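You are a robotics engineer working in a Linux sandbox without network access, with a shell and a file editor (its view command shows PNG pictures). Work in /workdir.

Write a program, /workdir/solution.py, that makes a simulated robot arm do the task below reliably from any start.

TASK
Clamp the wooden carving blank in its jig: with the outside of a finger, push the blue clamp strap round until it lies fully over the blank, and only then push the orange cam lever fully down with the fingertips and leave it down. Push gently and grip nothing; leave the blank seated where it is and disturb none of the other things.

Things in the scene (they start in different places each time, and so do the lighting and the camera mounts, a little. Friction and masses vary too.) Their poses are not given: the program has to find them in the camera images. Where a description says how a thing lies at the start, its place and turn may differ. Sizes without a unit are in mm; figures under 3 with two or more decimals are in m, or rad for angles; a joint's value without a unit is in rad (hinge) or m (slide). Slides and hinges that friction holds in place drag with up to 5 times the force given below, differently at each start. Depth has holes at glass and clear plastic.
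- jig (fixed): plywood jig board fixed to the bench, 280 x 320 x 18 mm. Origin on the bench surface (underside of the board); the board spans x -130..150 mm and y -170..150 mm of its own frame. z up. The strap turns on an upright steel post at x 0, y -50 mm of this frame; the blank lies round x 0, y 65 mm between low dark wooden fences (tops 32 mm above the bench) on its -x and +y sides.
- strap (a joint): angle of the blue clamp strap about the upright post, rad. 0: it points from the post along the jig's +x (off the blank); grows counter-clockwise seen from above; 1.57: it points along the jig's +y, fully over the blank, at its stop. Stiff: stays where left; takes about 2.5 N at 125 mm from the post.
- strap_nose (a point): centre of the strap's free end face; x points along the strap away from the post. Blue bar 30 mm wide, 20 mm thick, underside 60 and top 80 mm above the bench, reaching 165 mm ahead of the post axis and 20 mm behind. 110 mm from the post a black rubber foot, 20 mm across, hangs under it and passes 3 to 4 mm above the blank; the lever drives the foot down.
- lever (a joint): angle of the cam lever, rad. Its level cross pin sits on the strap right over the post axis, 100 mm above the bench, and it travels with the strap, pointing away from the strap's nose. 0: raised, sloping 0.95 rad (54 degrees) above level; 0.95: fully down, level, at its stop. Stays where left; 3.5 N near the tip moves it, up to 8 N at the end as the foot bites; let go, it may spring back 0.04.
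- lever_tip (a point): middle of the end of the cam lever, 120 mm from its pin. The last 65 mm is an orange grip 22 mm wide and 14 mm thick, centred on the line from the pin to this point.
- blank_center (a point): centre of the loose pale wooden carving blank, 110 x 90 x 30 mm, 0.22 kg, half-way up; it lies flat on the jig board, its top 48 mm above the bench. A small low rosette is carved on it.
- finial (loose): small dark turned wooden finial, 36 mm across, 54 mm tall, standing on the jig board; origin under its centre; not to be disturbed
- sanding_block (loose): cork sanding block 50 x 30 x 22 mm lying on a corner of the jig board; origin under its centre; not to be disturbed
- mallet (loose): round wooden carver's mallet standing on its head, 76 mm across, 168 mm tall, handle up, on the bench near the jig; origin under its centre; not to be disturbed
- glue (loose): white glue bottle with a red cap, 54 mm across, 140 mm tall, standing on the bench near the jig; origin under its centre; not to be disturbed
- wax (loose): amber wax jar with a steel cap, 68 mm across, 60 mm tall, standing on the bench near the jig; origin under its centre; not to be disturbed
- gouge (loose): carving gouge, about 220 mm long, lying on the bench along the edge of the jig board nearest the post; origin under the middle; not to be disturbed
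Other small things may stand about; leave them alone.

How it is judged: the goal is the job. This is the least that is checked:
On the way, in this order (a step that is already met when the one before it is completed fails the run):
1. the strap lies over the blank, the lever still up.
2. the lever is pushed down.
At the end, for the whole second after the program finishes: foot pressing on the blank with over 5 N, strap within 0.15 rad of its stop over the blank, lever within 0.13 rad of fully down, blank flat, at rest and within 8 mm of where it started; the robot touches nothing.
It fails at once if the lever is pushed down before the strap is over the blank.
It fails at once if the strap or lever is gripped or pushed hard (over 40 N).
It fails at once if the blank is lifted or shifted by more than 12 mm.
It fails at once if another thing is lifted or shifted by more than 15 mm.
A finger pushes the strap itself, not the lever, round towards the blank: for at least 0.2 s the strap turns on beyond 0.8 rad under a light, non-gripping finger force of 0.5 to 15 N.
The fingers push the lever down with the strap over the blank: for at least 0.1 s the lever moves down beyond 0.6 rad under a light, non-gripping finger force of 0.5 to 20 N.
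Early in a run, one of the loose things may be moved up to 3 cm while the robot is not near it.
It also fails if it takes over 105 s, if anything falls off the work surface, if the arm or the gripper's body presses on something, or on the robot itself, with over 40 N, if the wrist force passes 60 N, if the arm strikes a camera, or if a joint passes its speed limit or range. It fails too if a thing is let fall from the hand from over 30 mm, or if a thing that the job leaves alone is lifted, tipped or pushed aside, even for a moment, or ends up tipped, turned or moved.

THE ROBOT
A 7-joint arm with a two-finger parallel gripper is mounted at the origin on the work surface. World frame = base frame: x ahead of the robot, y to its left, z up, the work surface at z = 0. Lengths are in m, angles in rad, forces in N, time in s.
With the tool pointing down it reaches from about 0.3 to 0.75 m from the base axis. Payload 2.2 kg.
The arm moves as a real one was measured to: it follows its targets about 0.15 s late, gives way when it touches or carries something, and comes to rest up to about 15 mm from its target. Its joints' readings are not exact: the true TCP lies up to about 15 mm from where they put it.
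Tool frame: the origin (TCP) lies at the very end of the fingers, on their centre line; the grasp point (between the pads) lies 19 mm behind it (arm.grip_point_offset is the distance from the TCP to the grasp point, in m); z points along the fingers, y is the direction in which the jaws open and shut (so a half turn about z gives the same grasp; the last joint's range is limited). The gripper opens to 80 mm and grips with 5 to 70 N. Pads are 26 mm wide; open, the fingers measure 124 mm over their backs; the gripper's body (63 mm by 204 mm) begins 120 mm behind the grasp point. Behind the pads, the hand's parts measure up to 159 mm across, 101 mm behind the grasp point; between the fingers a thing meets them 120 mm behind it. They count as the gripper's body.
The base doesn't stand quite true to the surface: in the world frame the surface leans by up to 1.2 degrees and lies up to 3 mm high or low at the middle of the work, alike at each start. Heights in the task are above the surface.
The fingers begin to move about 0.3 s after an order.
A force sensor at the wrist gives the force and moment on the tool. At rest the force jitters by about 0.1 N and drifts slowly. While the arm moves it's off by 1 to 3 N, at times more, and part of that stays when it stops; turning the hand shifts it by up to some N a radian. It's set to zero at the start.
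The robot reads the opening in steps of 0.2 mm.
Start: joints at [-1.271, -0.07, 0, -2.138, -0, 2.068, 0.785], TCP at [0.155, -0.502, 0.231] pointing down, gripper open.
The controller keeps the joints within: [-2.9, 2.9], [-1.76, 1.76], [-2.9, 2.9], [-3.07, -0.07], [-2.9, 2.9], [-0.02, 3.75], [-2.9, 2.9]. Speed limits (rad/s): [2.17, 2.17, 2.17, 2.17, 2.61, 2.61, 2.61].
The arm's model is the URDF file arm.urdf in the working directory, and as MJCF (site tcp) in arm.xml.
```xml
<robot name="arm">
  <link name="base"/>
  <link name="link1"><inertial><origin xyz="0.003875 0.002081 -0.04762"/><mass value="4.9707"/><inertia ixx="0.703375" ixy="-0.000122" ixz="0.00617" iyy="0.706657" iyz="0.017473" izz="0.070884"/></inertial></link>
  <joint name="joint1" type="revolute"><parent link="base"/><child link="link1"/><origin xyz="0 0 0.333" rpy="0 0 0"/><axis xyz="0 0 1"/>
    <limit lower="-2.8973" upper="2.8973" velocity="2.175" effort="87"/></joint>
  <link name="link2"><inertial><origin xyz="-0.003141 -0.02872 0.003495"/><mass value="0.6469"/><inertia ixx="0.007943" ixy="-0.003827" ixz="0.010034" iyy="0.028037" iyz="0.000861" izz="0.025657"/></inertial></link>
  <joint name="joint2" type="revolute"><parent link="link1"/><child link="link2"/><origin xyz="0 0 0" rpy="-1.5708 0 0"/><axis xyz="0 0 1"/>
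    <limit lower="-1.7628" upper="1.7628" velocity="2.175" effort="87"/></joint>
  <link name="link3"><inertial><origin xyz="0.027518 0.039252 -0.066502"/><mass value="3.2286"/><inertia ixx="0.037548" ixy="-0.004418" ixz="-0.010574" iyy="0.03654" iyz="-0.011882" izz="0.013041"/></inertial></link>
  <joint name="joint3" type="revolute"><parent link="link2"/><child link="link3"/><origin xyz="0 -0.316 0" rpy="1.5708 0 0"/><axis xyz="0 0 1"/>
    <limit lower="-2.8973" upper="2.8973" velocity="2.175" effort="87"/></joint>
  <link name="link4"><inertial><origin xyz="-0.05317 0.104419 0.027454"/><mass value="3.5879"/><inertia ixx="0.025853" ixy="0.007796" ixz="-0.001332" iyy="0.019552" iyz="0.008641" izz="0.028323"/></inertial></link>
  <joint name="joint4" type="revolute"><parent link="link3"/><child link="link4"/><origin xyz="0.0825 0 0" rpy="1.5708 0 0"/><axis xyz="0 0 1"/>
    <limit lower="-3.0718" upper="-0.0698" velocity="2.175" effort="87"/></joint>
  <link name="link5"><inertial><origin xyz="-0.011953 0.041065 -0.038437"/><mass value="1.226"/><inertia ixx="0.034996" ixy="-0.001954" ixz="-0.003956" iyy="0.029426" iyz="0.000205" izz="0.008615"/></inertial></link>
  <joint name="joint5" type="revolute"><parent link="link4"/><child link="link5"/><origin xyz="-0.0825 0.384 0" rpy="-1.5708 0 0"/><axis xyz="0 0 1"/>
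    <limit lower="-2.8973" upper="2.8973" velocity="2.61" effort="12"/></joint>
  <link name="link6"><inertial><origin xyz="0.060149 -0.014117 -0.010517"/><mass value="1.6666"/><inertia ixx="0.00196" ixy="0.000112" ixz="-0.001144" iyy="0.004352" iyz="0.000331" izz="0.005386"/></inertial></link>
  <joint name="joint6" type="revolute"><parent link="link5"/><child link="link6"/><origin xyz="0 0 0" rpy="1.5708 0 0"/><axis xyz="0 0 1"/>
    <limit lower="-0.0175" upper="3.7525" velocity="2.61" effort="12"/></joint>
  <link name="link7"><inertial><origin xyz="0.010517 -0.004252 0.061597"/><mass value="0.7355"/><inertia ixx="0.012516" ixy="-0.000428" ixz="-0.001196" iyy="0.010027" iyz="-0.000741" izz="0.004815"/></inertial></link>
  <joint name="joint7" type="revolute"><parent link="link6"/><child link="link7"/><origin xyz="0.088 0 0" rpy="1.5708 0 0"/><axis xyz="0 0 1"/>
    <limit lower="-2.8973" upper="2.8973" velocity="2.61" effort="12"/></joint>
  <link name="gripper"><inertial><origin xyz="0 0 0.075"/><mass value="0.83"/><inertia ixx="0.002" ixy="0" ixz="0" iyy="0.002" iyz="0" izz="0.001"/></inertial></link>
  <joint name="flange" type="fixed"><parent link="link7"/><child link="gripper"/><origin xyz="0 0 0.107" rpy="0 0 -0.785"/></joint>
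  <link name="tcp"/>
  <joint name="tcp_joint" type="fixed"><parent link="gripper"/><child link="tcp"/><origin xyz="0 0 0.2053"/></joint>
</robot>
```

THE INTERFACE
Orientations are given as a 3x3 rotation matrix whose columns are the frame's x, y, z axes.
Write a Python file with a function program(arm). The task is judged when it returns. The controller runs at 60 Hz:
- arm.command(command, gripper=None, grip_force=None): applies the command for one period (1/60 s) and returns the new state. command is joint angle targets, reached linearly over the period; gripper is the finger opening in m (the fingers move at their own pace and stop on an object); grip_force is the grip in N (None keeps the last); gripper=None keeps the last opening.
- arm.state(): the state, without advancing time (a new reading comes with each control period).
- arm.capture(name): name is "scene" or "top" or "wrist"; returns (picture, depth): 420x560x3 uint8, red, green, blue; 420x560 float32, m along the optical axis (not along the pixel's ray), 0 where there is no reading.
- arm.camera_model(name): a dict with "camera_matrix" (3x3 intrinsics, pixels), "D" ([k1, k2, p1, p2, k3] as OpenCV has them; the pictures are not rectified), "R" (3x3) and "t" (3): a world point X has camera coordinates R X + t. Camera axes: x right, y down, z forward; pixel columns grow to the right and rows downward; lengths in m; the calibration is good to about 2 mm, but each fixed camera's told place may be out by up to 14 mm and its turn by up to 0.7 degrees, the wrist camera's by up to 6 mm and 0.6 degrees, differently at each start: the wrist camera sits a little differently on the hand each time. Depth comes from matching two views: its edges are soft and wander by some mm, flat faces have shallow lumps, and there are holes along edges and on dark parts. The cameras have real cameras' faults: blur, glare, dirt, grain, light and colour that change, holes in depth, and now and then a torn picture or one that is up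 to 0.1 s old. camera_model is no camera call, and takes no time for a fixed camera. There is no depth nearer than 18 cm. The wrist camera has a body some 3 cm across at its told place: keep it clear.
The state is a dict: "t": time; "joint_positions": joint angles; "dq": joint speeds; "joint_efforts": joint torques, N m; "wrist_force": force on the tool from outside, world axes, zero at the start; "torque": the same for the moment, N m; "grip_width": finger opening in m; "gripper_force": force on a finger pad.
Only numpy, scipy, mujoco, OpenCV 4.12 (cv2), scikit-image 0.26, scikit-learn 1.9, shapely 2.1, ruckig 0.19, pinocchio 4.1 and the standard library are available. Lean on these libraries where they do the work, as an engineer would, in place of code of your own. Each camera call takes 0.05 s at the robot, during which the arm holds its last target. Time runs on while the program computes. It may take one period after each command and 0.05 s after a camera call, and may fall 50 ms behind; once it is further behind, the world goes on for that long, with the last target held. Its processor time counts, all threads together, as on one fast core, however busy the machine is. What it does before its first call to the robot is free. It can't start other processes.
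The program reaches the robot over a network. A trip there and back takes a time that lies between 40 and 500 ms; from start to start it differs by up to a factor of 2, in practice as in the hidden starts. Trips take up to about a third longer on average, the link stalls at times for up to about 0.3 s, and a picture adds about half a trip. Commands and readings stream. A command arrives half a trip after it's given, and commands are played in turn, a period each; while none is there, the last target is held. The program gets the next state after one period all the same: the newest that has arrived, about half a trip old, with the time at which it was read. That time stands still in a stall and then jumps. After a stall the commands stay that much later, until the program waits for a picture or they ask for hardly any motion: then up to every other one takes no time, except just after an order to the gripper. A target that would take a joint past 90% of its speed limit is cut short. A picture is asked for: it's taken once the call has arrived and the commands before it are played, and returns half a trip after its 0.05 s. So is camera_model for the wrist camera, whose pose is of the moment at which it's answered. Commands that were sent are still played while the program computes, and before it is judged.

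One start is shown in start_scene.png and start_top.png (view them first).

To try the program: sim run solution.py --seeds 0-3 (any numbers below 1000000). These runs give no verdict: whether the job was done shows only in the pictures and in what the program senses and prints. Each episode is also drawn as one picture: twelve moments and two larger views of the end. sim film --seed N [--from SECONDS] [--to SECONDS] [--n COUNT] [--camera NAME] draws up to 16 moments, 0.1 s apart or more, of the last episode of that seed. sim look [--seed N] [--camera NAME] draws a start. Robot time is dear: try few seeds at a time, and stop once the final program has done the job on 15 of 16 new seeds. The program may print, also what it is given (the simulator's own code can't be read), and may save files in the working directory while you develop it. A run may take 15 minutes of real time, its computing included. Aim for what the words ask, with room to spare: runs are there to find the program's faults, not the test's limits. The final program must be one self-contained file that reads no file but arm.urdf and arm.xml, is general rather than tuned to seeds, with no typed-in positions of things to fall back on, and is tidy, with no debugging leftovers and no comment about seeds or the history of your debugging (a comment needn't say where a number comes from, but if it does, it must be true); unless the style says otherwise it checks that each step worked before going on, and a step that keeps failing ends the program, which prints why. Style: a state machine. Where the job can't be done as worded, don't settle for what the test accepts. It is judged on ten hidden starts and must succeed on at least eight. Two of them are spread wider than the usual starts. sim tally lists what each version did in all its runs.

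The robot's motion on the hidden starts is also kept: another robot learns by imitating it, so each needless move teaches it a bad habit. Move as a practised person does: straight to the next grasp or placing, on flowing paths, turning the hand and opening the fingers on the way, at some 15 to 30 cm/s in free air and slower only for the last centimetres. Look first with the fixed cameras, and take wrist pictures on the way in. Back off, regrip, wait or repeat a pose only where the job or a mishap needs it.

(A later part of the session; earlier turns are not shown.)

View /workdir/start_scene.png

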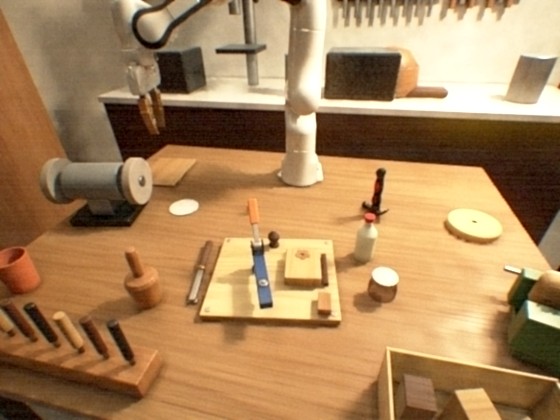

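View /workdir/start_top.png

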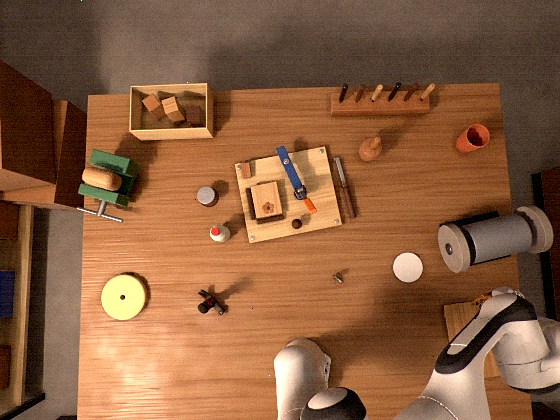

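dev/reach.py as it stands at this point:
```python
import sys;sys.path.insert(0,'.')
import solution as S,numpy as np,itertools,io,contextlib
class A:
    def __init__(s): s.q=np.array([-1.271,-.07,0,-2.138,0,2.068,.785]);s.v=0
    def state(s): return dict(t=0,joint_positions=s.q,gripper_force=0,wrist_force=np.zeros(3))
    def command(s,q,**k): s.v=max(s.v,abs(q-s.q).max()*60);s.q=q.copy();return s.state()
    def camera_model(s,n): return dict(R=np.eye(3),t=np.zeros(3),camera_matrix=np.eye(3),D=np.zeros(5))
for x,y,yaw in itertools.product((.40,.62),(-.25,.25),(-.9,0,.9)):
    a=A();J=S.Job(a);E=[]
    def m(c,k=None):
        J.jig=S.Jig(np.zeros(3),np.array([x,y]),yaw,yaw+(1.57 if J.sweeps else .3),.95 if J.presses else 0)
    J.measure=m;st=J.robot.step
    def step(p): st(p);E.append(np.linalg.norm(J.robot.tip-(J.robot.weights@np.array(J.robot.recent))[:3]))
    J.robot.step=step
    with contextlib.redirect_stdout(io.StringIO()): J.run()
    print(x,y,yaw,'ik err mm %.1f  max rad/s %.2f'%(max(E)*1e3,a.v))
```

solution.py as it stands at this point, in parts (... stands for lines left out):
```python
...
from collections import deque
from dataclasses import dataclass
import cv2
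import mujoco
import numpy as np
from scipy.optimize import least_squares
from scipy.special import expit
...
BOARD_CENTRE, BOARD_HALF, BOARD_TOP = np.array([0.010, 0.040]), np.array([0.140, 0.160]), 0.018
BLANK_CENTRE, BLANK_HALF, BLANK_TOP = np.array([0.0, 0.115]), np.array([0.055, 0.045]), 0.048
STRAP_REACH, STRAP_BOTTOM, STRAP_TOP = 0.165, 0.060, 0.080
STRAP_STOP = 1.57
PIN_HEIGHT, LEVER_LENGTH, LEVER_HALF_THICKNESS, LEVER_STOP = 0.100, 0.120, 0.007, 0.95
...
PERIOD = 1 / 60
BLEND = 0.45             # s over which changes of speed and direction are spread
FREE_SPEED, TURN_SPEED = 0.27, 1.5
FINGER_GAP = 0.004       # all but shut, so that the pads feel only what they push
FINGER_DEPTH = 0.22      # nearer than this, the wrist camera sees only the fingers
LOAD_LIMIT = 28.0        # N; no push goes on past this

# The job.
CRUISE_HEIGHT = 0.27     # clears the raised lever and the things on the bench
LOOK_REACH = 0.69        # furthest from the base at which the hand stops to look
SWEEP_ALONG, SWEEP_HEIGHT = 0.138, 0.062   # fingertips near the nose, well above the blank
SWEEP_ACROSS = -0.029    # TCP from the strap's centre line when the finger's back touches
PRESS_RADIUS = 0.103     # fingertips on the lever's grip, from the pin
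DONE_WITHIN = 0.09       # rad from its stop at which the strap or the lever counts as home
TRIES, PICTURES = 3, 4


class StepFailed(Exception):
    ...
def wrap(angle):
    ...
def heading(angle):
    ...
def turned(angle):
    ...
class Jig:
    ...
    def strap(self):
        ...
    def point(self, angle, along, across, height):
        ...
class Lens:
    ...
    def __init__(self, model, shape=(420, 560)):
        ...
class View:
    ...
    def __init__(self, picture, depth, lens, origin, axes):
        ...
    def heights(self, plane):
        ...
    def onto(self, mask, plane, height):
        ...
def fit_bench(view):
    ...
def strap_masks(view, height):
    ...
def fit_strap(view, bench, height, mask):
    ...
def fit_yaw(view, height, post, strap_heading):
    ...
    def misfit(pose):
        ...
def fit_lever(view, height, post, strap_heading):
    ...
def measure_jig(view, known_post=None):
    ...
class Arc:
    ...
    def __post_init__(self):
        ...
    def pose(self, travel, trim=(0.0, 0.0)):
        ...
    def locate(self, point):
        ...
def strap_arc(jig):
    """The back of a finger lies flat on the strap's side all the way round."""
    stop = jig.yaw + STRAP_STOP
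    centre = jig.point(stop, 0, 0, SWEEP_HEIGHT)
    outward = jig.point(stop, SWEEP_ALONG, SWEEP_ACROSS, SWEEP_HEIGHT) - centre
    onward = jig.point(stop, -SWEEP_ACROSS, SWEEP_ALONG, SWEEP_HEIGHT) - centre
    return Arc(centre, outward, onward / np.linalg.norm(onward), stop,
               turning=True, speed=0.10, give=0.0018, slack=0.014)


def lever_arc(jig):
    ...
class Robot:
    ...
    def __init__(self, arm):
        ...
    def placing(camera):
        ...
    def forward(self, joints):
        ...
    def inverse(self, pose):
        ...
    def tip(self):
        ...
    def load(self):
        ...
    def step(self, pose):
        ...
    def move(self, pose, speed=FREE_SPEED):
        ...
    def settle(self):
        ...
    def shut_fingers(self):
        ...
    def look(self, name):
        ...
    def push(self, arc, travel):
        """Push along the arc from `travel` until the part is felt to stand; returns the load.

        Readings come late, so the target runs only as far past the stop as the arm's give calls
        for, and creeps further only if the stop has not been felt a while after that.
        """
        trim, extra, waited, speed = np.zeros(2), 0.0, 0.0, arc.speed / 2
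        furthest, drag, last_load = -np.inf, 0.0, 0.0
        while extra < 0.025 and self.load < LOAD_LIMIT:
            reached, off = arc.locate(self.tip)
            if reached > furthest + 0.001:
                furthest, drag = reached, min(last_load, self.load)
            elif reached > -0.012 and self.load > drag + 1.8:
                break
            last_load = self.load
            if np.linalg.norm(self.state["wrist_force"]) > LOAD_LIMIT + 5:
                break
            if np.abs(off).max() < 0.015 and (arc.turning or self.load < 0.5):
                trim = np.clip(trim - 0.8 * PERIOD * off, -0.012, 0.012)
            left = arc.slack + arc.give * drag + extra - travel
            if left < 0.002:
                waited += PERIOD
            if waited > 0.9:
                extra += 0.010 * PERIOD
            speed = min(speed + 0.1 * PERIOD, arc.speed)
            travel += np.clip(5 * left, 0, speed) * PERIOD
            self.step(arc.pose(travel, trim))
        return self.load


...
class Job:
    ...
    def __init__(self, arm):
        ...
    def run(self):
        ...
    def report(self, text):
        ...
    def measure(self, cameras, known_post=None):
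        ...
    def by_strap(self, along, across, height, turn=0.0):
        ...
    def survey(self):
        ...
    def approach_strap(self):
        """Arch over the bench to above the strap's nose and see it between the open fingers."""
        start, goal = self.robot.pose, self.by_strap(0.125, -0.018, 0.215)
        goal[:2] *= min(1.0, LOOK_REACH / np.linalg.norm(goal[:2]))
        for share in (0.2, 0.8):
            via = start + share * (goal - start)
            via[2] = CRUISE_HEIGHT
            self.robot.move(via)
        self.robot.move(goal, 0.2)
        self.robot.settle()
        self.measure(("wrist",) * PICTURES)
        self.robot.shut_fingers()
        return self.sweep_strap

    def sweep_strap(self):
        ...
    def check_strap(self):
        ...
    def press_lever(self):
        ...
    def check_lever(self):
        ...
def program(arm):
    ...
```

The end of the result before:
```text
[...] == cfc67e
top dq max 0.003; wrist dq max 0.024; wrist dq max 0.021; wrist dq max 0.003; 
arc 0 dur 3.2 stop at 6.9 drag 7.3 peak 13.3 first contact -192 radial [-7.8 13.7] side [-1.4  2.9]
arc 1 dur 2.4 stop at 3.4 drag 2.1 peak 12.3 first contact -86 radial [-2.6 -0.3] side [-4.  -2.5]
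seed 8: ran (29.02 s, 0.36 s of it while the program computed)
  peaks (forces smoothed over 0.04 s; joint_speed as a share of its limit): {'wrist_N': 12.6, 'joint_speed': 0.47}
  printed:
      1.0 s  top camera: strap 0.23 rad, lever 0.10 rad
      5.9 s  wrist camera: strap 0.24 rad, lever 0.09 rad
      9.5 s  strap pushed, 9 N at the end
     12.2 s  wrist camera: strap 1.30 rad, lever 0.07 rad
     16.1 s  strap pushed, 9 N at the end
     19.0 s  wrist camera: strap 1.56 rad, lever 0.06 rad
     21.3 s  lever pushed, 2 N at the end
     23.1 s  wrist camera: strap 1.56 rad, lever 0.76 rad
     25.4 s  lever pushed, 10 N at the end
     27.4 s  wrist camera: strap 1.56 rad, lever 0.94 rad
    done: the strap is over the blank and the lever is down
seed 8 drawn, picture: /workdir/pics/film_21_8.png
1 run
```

```bash
cd /workdir; python3 - <<'E'
s=open('solution.py').read()
def rep(a,b):
    global s
    assert s.count(a)==1,a
    s=s.replace(a,b)
rep("0.138, 0.062 ","0.136, 0.062 ")
rep("LOOK_REACH = 0.69        # furthest from the base at which the hand stops to look\n","LOOK_REACH, SWEEP_REACH = 0.69, 0.765      # furthest from the base, at those heights\n")
rep('''    centre = jig.point(stop, 0, 0, SWEEP_HEIGHT)
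    outward = jig.point(stop, SWEEP_ALONG,''','''    along = min(SWEEP_ALONG, SWEEP_REACH - np.linalg.norm(jig.post))
    if along < STRAP_REACH / 2:
        raise StepFailed("the strap is out of reach")
    centre = jig.point(stop, 0, 0, SWEEP_HEIGHT)
    outward = jig.point(stop, along,''')
rep("-SWEEP_ACROSS, SWEEP_ALONG,","-SWEEP_ACROSS, along,")
rep('''        while extra <''','''        near_stop = max(-0.02, travel / 3)
        while extra <''')
rep("reached > -0.012 and","reached > near_stop and")
rep('''            if np.abs(off).max() < 0.015 and (arc.turning or self.load < 0.5):
''','''            # The trim draws the fingertips onto the circle; on the lever they stick, so there it rests.
            if np.abs(off).max() < 0.015 and (arc.turning or self.load < 0.5):
''')
rep('''        for share in (0.2, 0.8):
''','''        for share in (0.2, 0.8):
''')
rep("furthest from the base, at those heights","furthest from the base to look and to sweep")
open('solution.py','w').write(s)
E
python3 dev/reach.py | tail -6; sed -n '1,50p;215,520p' solution.py
```

```text
0.62 -0.25 -0.9 ik err mm 0.0  max rad/s 1.38
0.62 -0.25 0 ik err mm 0.0  max rad/s 1.31
0.62 -0.25 0.9 ik err mm 0.0  max rad/s 1.38
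0.62 0.25 -0.9 ik err mm 0.0  max rad/s 1.48
0.62 0.25 0 ik err mm 0.0  max rad/s 1.37
0.62 0.25 0.9 ik err mm 0.0  max rad/s 1.31
"""Clamp the carving blank: push the strap round over it, then push the cam lever down.

The program is a state machine (see Job): find the jig with the top camera, measure the strap
with the wrist camera on the way in, sweep it to its stop with the back of a finger, check it
on the way to the lever, press the lever down along its arc with the fingertips, lift off, check.
"""
from collections import deque
from dataclasses import dataclass

import cv2
import mujoco
import numpy as np
from scipy.optimize import least_squares
from scipy.special import expit

# The jig. Heights are above the bench, plan positions are from the post in the jig's axes.
BOARD_CENTRE, BOARD_HALF, BOARD_TOP = np.array([0.010, 0.040]), np.array([0.140, 0.160]), 0.018
BLANK_CENTRE, BLANK_HALF, BLANK_TOP = np.array([0.0, 0.115]), np.array([0.055, 0.045]), 0.048
STRAP_REACH, STRAP_BOTTOM, STRAP_TOP = 0.165, 0.060, 0.080
STRAP_STOP = 1.57
PIN_HEIGHT, LEVER_LENGTH, LEVER_HALF_THICKNESS, LEVER_STOP = 0.100, 0.120, 0.007, 0.95

# The hand.
PERIOD = 1 / 60
BLEND = 0.45             # s over which changes of speed and direction are spread
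FREE_SPEED, TURN_SPEED = 0.27, 1.5
FINGER_GAP = 0.004       # all but shut, so that the pads feel only what they push
FINGER_DEPTH = 0.22      # nearer than this, the wrist camera sees only the fingers
LOAD_LIMIT = 28.0        # N; no push goes on past this

# The job.
CRUISE_HEIGHT = 0.27     # clears the raised lever and the things on the bench
LOOK_REACH, SWEEP_REACH = 0.69, 0.765      # furthest from the base to look and to sweep
SWEEP_ALONG, SWEEP_HEIGHT = 0.136, 0.062   # fingertips near the nose, well above the blank
SWEEP_ACROSS = -0.029    # TCP from the strap's centre line when the finger's back touches
PRESS_RADIUS = 0.103     # fingertips on the lever's grip, from the pin
DONE_WITHIN = 0.09       # rad from its stop at which the strap or the lever counts as home
TRIES, PICTURES = 3, 4


class StepFailed(Exception):
    """A step did not work; the message says why."""


def wrap(angle):
    return (angle + np.pi) % (2 * np.pi) - np.pi


def heading(angle):
    return np.array([np.cos(angle), np.sin(angle)])
    grip = (np.abs(across) < 0.007) & (back > 0.02) & (radius > 0.065) & (radius < LEVER_LENGTH - 0.008)
    if grip.sum() < 8:
        return np.nan
    slope = np.arctan2(up[grip], back[grip]) - np.arcsin(LEVER_HALF_THICKNESS / radius[grip])
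    return LEVER_STOP - np.median(slope)


def measure_jig(view, known_post=None):
    """The jig in one view. With `known_post`, the strap's nose need not be in the picture."""
    bench = fit_bench(view)
    height = view.heights(bench)
    doubts = []
    for mask in strap_masks(view, height):
        try:
            post, strap_heading = fit_strap(view, bench, height, mask)
            post = post if known_post is None else known_post
            yaw = fit_yaw(view, height, post, strap_heading)
        except StepFailed as doubt:
            doubts.append(doubt)
        else:
            return Jig(bench, post, yaw, strap_heading, fit_lever(view, height, post, strap_heading))
    raise doubts[0] if doubts else StepFailed("no blue strap in the picture")


# ---------------------------------------------------------------------------- moving

@dataclass
class Arc:
    """The circle on which the fingertips push a hinged part to its stop.

    Places on it are given by `travel`, the path length from the stop, negative before it.
    """
    centre: np.ndarray
    outward: np.ndarray    # from the centre to the TCP at the stop
    onward: np.ndarray     # direction of the push at the stop
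    yaw: float             # the hand's at the stop
    turning: bool          # whether the hand turns with the part
    speed: float
    give: float            # m/N that the arm yields along the push
    slack: float           # m that the target must pass the stop to bear lightly on it

    def __post_init__(self):
        self.radius = np.linalg.norm(self.outward)
        self.axes = np.column_stack([self.outward / self.radius, self.onward,
                                     np.cross(self.outward / self.radius, self.onward)])

    def pose(self, travel, trim=(0.0, 0.0)):
        """Hand pose, trimmed outward and along the axis. Past the stop the path runs straight."""
        angle = min(travel, 0.0) / self.radius
        local = np.append((self.radius + trim[0]) * heading(angle) + (0, max(travel, 0.0)), trim[1])
        return np.append(self.centre + self.axes @ local, self.yaw + self.turning * angle)

    def locate(self, point):
        """Travel of a point, and how far it lies off the circle, outward and along the axis."""
        x, y, z = np.linalg.solve(self.axes, point - self.centre)
        return self.radius * np.arctan2(y, x), np.array([np.hypot(x, y) - self.radius, z])


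def strap_arc(jig):
    """The back of a finger lies flat on the strap's side all the way round."""
    stop = jig.yaw + STRAP_STOP
    along = min(SWEEP_ALONG, SWEEP_REACH - np.linalg.norm(jig.post))
    if along < STRAP_REACH / 2:
        raise StepFailed("the strap is out of reach")
    centre = jig.point(stop, 0, 0, SWEEP_HEIGHT)
    outward = jig.point(stop, along, SWEEP_ACROSS, SWEEP_HEIGHT) - centre
    onward = jig.point(stop, -SWEEP_ACROSS, along, SWEEP_HEIGHT) - centre
    return Arc(centre, outward, onward / np.linalg.norm(onward), stop,
               turning=True, speed=0.10, give=0.0018, slack=0.014)


def lever_arc(jig):
    """The fingertips' edges lie across the lever's grip all the way down."""
    back = jig.strap_heading + np.pi
    centre = jig.point(back, 0, 0, PIN_HEIGHT)
    outward = jig.point(back, PRESS_RADIUS, 0, PIN_HEIGHT + LEVER_HALF_THICKNESS) - centre
    onward = jig.point(back, LEVER_HALF_THICKNESS, 0, PIN_HEIGHT - PRESS_RADIUS) - centre
    return Arc(centre, outward, onward / np.linalg.norm(onward), jig.yaw + jig.strap - np.pi / 2,
               turning=False, speed=0.08, give=0.0008, slack=0.013)


class Robot:
    """Streams poses (x, y, z, yaw) of the downward hand, smoothed so that moves flow together."""

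    def __init__(self, arm):
        self.model = mujoco.MjModel.from_xml_path("arm.xml")
        self.data = mujoco.MjData(self.model)
        self.arm = arm
        self.state = arm.state()
        self.joints = np.array(self.state["joint_positions"])
        tip, axes = self.forward(self.joints)
        self.pose = np.append(tip, np.arctan2(axes[1, 0], axes[0, 0]))
        self.weights = np.hanning(round(BLEND / PERIOD))
        self.weights /= self.weights.sum()
        self.recent = deque([self.pose] * len(self.weights), maxlen=len(self.weights))
        camera = arm.camera_model("wrist")
        origin, camera_axes = self.placing(camera)
        self.wrist_lens = Lens(camera)
        self.wrist_origin, self.wrist_axes = axes.T @ (origin - tip), axes.T @ camera_axes

    @staticmethod
    def placing(camera):
        axes = np.transpose(camera["R"])
        return -axes @ camera["t"], axes

    def forward(self, joints):
        self.data.qpos[:] = joints
        mujoco.mj_kinematics(self.model, self.data)
        return self.data.site_xpos[0].copy(), self.data.site_xmat[0].reshape(3, 3).copy()

    def inverse(self, pose):
        """Joint angles for a pose near the last one, with the elbow kept upright."""
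        c, s = heading(pose[3])
        wanted = np.array([[c, s, 0], [s, -c, 0], [0, 0, -1.0]])
        joints, jacobian = self.joints.copy(), np.zeros((6, 7))
        for _ in range(2):
            tip, axes = self.forward(joints)
            mujoco.mj_comPos(self.model, self.data)
            mujoco.mj_jacSite(self.model, self.data, jacobian[:3], jacobian[3:], 0)
            jacobian[:, 2] = 0
            error = np.append(pose[:3] - tip, np.cross(axes.T, wanted.T).sum(0) / 2)
            joints += jacobian.T @ np.linalg.solve(jacobian @ jacobian.T + 1e-3 * np.eye(6), error)
        low, high = self.model.jnt_range.T
        joints = np.clip(joints, self.joints - 1.7 * PERIOD, self.joints + 1.7 * PERIOD)
        return np.clip(joints, low + 0.08, high - 0.08)

    @property
    def tip(self):
        return self.forward(self.state["joint_positions"])[0]

    @property
    def load(self):
        """Force on the fingers, N. The pad reading is half of it, and does not drift."""
        return 2 * self.state["gripper_force"]

    def step(self, pose):
        self.pose = pose
        self.recent.append(pose)
        self.joints = self.inverse(self.weights @ np.array(self.recent))
        self.state = self.arm.command(self.joints)

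    def move(self, pose, speed=FREE_SPEED):
        """Head for a pose in a straight line; the next move takes over without a stop."""
        way = pose - self.pose
        duration = max(np.linalg.norm(way[:3]) / speed, abs(way[3]) / TURN_SPEED)
        for between in np.linspace(self.pose, pose, int(duration / PERIOD) + 2)[1:]:
            self.step(between)

    def settle(self):
        for _ in range(round((BLEND + 0.15) / PERIOD)):
            self.step(self.pose)

    def shut_fingers(self):
        self.state = self.arm.command(self.joints, gripper=FINGER_GAP, grip_force=40)

    def look(self, name):
        picture, depth = self.arm.capture(name)
        self.state = self.arm.state()
        if name != "wrist":
            camera = self.arm.camera_model(name)
            return View(picture, depth, Lens(camera), *self.placing(camera))
        tip, axes = self.forward(self.state["joint_positions"])
        return View(picture, np.where(depth > FINGER_DEPTH, depth, 0), self.wrist_lens,
                    tip + axes @ self.wrist_origin, axes @ self.wrist_axes)

    def push(self, arc, travel):
        """Push along the arc from `travel` until the part is felt to stand; returns the load.

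        Readings come late, so the target runs only as far past the stop as the arm's give calls
        for, and creeps further only if the stop has not been felt a while after that.
        """
        trim, extra, waited, speed = np.zeros(2), 0.0, 0.0, arc.speed / 2
        furthest, drag, last_load = -np.inf, 0.0, 0.0
        near_stop = max(-0.02, travel / 3)
        while extra < 0.025 and self.load < LOAD_LIMIT:
            reached, off = arc.locate(self.tip)
            if reached > furthest + 0.001:
                furthest, drag = reached, min(last_load, self.load)
            elif reached > near_stop and self.load > drag + 1.8:
                break
            last_load = self.load
            if np.linalg.norm(self.state["wrist_force"]) > LOAD_LIMIT + 5:
                break
            # The trim draws the fingertips onto the circle; on the lever they stick, so there it rests.
            if np.abs(off).max() < 0.015 and (arc.turning or self.load < 0.5):
                trim = np.clip(trim - 0.8 * PERIOD * off, -0.012, 0.012)
            left = arc.slack + arc.give * drag + extra - travel
            if left < 0.002:
                waited += PERIOD
            if waited > 0.9:
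                extra += 0.010 * PERIOD
            speed = min(speed + 0.1 * PERIOD, arc.speed)
            travel += np.clip(5 * left, 0, speed) * PERIOD
            self.step(arc.pose(travel, trim))
        return self.load


# ---------------------------------------------------------------------------- the job

class Job:
    """The state machine: each state is a method that returns the next one, None at the end."""

    def __init__(self, arm):
        self.robot = Robot(arm)
        self.jig = None
        self.sweeps = self.presses = 0

    def run(self):
        state = self.survey
        while state:
            try:
                state = state()
            except StepFailed as why:
                print(f"gave up in {state.__name__}: {why}")
                return
        print("done: the strap is over the blank and the lever is down")

    def report(self, text):
        print(f"{self.robot.state['t']:5.1f} s  {text}")

    def measure(self, cameras, known_post=None):
        """Measure the jig with the first of the cameras whose picture makes sense."""
        for attempt, name in enumerate(cameras):
            if name == "wrist" and attempt >= 2:   # another viewpoint, against glare or dirt
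                self.robot.move(self.robot.pose + (0, 0, 0.02, 0), 0.15)
                self.robot.settle()
            try:
                jig = measure_jig(self.robot.look(name), known_post)
                if self.jig and (np.linalg.norm(jig.post - self.jig.post) > 0.06
                                 or abs(wrap(jig.yaw - self.jig.yaw)) > 0.12):
                    raise StepFailed("the jig is not where it was seen before")
                if self.sweeps and np.isnan(jig.lever):
                    raise StepFailed("the lever's grip is not in the picture")
            except StepFailed as why:
                self.report(f"{name} picture is of no use: {why}")
            else:
                self.jig = jig
                self.report(f"{name} camera: strap {jig.strap:.2f} rad, lever {jig.lever:.2f} rad")
                return
        raise StepFailed("the jig could not be measured")

    def by_strap(self, along, across, height, turn=0.0):
        """A hand pose in the axes of the strap as it was last seen."""
        angle = self.jig.yaw + self.jig.strap
        return np.append(self.jig.point(angle, along, across, height), angle + turn)

    def survey(self):
        self.measure(("top", "scene") * 2)
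        return self.approach_strap

    def approach_strap(self):
        """Arch over the bench to above the strap's nose and see it between the open fingers."""
        start, goal = self.robot.pose, self.by_strap(0.125, -0.018, 0.215)
        goal[:2] *= min(1.0, LOOK_REACH / np.linalg.norm(goal[:2]))
        for share in (0.2, 0.8):
            via = start + share * (goal - start)
            via[2] = CRUISE_HEIGHT
            self.robot.move(via)
        self.robot.move(goal, 0.2)
        self.robot.settle()
        self.measure(("wrist",) * PICTURES)
        self.robot.shut_fingers()
        return self.sweep_strap

    def sweep_strap(self):
        """Dip in beside the strap, push it round to its stop, and ease off upwards."""
        if self.sweeps == TRIES:
            raise StepFailed(f"the strap stays at {self.jig.strap:.2f} rad")
        if self.sweeps and self.jig.lever > 0.4:
            raise StepFailed("the lever is not up, so the foot would drag the blank")
        self.sweeps += 1
        arc = strap_arc(self.jig)
        travel = arc.radius * (self.jig.strap - STRAP_STOP) - 0.015
        self.robot.move(arc.pose(travel, (0, 0.05)), 0.18)
        self.robot.move(arc.pose(travel), 0.10)
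        load = self.robot.push(arc, travel)
        self.report(f"strap pushed, {load:.0f} N at the end")
        self.robot.move(arc.pose(-0.012, (0, 0.008)), 0.15)
        self.robot.move(arc.pose(-0.012, (-0.01, 0.06)), 0.2)
        return self.check_strap

    def check_strap(self):
        """Swing across to above the lever, from where strap and lever are both in view."""
        stop = self.jig.yaw + STRAP_STOP
        self.robot.move(np.append(self.jig.point(stop, -0.02, 0, 0.24), stop - np.pi / 2), 0.22)
        self.robot.settle()
        self.measure(("wrist",) * PICTURES)
        return self.press_lever if self.jig.strap > STRAP_STOP - DONE_WITHIN else self.sweep_strap

    def press_lever(self):
        """Meet the lever's grip, follow it down to its stop, and lift off."""
        if self.presses == TRIES:
            raise StepFailed(f"the lever stays at {self.jig.lever:.2f} rad")
        self.presses += 1
        arc = lever_arc(self.jig)
        travel = arc.radius * (self.jig.lever - LEVER_STOP) - 0.022
        self.robot.move(arc.pose(travel), 0.12)
        load = self.robot.push(arc, travel)
        self.report(f"lever pushed, {load:.0f} N at the end")
        self.robot.move(arc.pose(-0.008), 0.15)
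        self.robot.move(self.by_strap(-0.08, 0, 0.20, -np.pi / 2), 0.2)
        return self.check_lever

    def check_lever(self):
        self.robot.settle()
        self.measure(("wrist",) * PICTURES, self.jig.post)
```

```bash
cd /workdir; sim run solution.py --seeds 100-107
```

```text
seed 100: ran (17.86 s, 0.39 s of it while the program computed)
  peaks (forces smoothed over 0.04 s; joint_speed as a share of its limit): {'wrist_N': 15.07, 'joint_speed': 0.49}
  printed:
      0.9 s  top camera: strap 0.38 rad, lever -0.00 rad
      4.8 s  wrist camera: strap 0.39 rad, lever 0.00 rad
      8.8 s  strap pushed, 16 N at the end
     11.5 s  wrist camera: strap 1.57 rad, lever -0.03 rad
     14.5 s  lever pushed, 12 N at the end
     16.3 s  wrist camera: strap 1.56 rad, lever 0.94 rad
    done: the strap is over the blank and the lever is down
seed 101: ran (19.2 s, 0.39 s of it while the program computed)
  peaks (forces smoothed over 0.04 s; joint_speed as a share of its limit): {'wrist_N': 10.88, 'joint_speed': 0.47}
  printed:
      1.1 s  top camera: strap 0.45 rad, lever 0.08 rad
      5.1 s  wrist camera: strap 0.44 rad, lever 0.07 rad
      9.1 s  strap pushed, 7 N at the end
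     11.9 s  wrist camera: strap 1.57 rad, lever 0.03 rad
     15.7 s  lever pushed, 8 N at the end
     17.7 s  wrist camera: strap 1.57 rad, lever 0.94 rad
    done: the strap is over the blank and the lever is down
seed 102: ran (18.92 s, 0.46 s of it while the program computed)
  peaks (forces smoothed over 0.04 s; joint_speed as a share of its limit): {'wrist_N': 20.71, 'joint_speed': 0.49}
  printed:
      0.9 s  top camera: strap 0.19 rad, lever 0.01 rad
      4.7 s  wrist camera: strap 0.20 rad, lever 0.01 rad
      9.6 s  strap pushed, 12 N at the end
     12.6 s  wrist camera: strap 1.57 rad, lever -0.02 rad
     15.5 s  lever pushed, 11 N at the end
     17.3 s  wrist camera: strap 1.56 rad, lever 0.94 rad
    done: the strap is over the blank and the lever is down
seed 103: ran (19.48 s, 0.39 s of it while the program computed)
  peaks (forces smoothed over 0.04 s; joint_speed as a share of its limit): {'wrist_N': 16.99, 'joint_speed': 0.48}
  printed:
      1.2 s  top camera: strap 0.30 rad, lever 0.18 rad
      5.4 s  wrist camera: strap 0.28 rad, lever nan rad
      9.9 s  strap pushed, 12 N at the end
     12.8 s  wrist camera: strap 1.56 rad, lever 0.09 rad
     15.9 s  lever pushed, 8 N at the end
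     17.9 s  wrist camera: strap 1.56 rad, lever 0.94 rad
    done: the strap is over the blank and the lever is down
seed 104: ran (17.65 s, 0.22 s of it while the program computed)
  peaks (forces smoothed over 0.04 s; joint_speed as a share of its limit): {'wrist_N': 14.01, 'joint_speed': 0.47}
  printed:
      0.7 s  top camera: strap 0.19 rad, lever 0.12 rad
      4.5 s  wrist camera: strap 0.20 rad, lever 0.14 rad
      8.8 s  strap pushed, 16 N at the end
     11.5 s  wrist camera: strap 1.56 rad, lever 0.11 rad
     14.4 s  lever pushed, 10 N at the end
     16.1 s  wrist camera: strap 1.56 rad, lever 0.94 rad
    done: the strap is over the blank and the lever is down
seed 105: ran (20.64 s, 0.43 s of it while the program computed)
  peaks (forces smoothed over 0.04 s; joint_speed as a share of its limit): {'wrist_N': 16.37, 'joint_speed': 0.5}
  printed:
      0.8 s  top picture is of no use: the blue patch is not shaped like the strap
      1.5 s  scene camera: strap 0.37 rad, lever 0.10 rad
      6.0 s  wrist camera: strap 0.38 rad, lever 0.13 rad
     11.5 s  strap pushed, 12 N at the end
     14.4 s  wrist camera: strap 1.56 rad, lever 0.11 rad
     17.3 s  lever pushed, 16 N at the end
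     19.1 s  wrist camera: strap 1.56 rad, lever 0.94 rad
    done: the strap is over the blank and the lever is down
seed 106: ran (18.61 s, 0.26 s of it while the program computed)
  peaks (forces smoothed over 0.04 s; joint_speed as a share of its limit): {'wrist_N': 12.51, 'joint_speed': 0.47}
  printed:
      0.7 s  top camera: strap 0.54 rad, lever 0.22 rad
      4.8 s  wrist camera: strap 0.55 rad, lever 0.17 rad
      9.6 s  strap pushed, 10 N at the end
     12.4 s  wrist camera: strap 1.56 rad, lever 0.15 rad
     15.3 s  lever pushed, 11 N at the end
     17.0 s  wrist camera: strap 1.55 rad, lever 0.94 rad
    done: the strap is over the blank and the lever is down
seed 107: ran (18.14 s, 0.22 s of it while the program computed)
  peaks (forces smoothed over 0.04 s; joint_speed as a share of its limit): {'wrist_N': 18.4, 'joint_speed': 0.47}
  printed:
      0.8 s  top camera: strap 0.08 rad, lever 0.06 rad
      4.7 s  wrist camera: strap 0.08 rad, lever 0.07 rad
      9.1 s  strap pushed, 7 N at the end
     11.9 s  wrist camera: strap 1.57 rad, lever 0.04 rad
     14.9 s  lever pushed, 14 N at the end
     16.7 s  wrist camera: strap 1.56 rad, lever 0.94 rad
    done: the strap is over the blank and the lever is down
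seed 100 drawn, picture: /workdir/pics/film_29_100.png
seed 101 drawn, picture: /workdir/pics/film_29_101.png
seed 102 drawn, picture: /workdir/pics/film_29_102.png
seed 103 drawn, picture: /workdir/pics/film_29_103.png
seed 104 drawn, picture: /workdir/pics/film_29_104.png
seed 105 drawn, picture: /workdir/pics/film_29_105.png
seed 106 drawn, picture: /workdir/pics/film_29_106.png
seed 107 drawn, picture: /workdir/pics/film_29_107.png
8 run
```

```bash
cd /workdir; cat > dev/mont.py <<'E'
import cv2,sys,glob,numpy as np
o=[]
for s in sys.argv[1:]:
    im=cv2.imread(sorted(glob.glob(f'pics/film_*_{s}.png'))[-1])
    a=cv2.resize(im[70:200,50:250],(400,260));b=cv2.resize(im[520:650,950:1150],(400,260));c=cv2.resize(im[675:1065,:600],(400,260))
    o.append(np.vstack([a,b,c]))
cv2.imwrite('pics/m.png',np.vstack([np.hstack(o[i:i+4]) for i in range(0,len(o),4)]))
E
python3 dev/mont.py 100 101 102 103 104 105 106 107; sim film --seed 102 --from 6 --to 16.5 --n 16 --camera wrist; sim look --seed 105 --camera top
```

View /workdir/pics/m.png

```text
picture: /workdir/pics/part_0_102.png
picture: /workdir/pics/look_4.png
```

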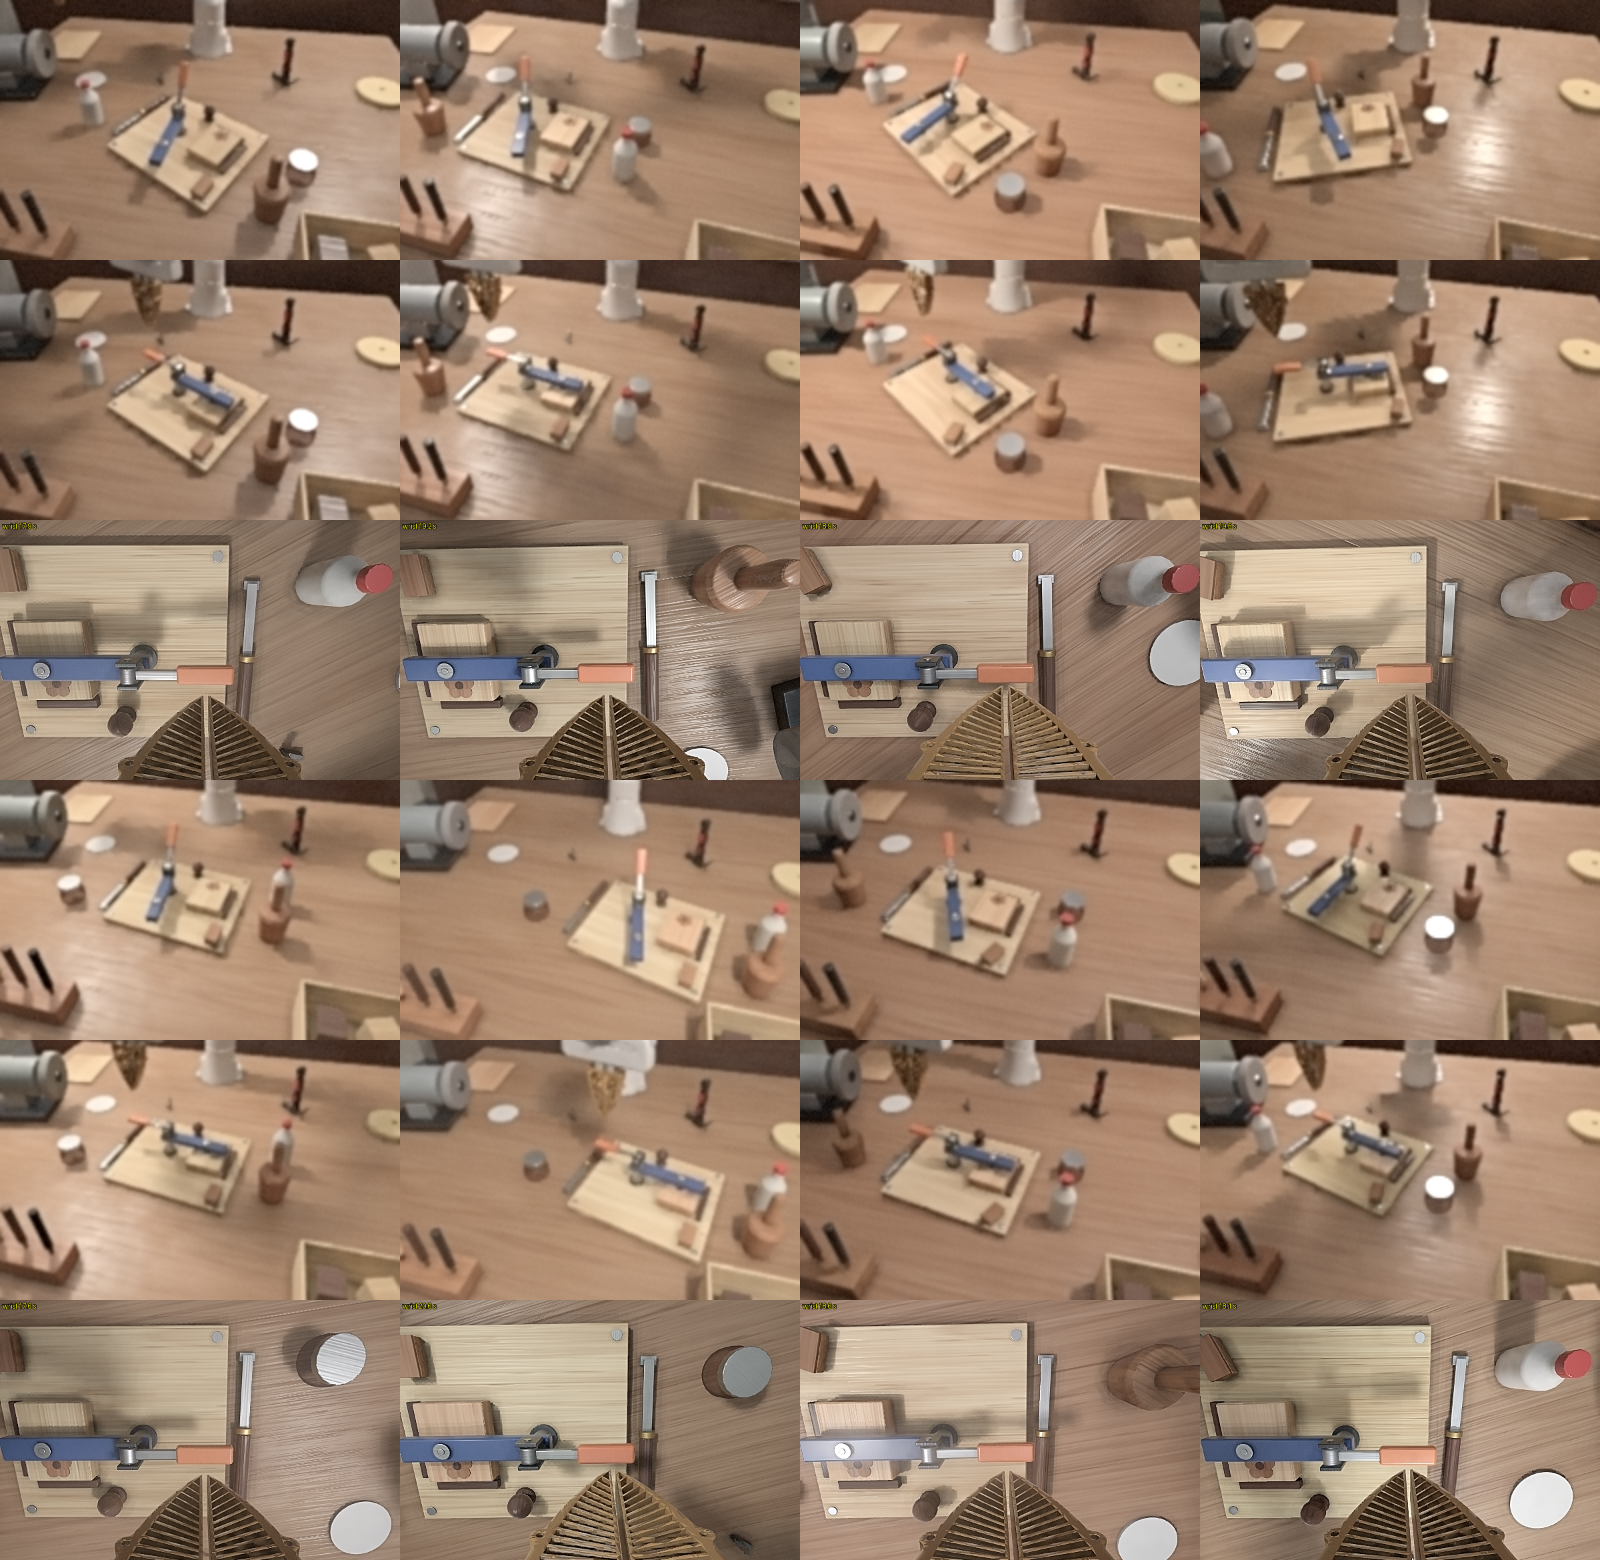

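View /workdir/pics/part_0_102.png

View /workdir/pics/look_4.png

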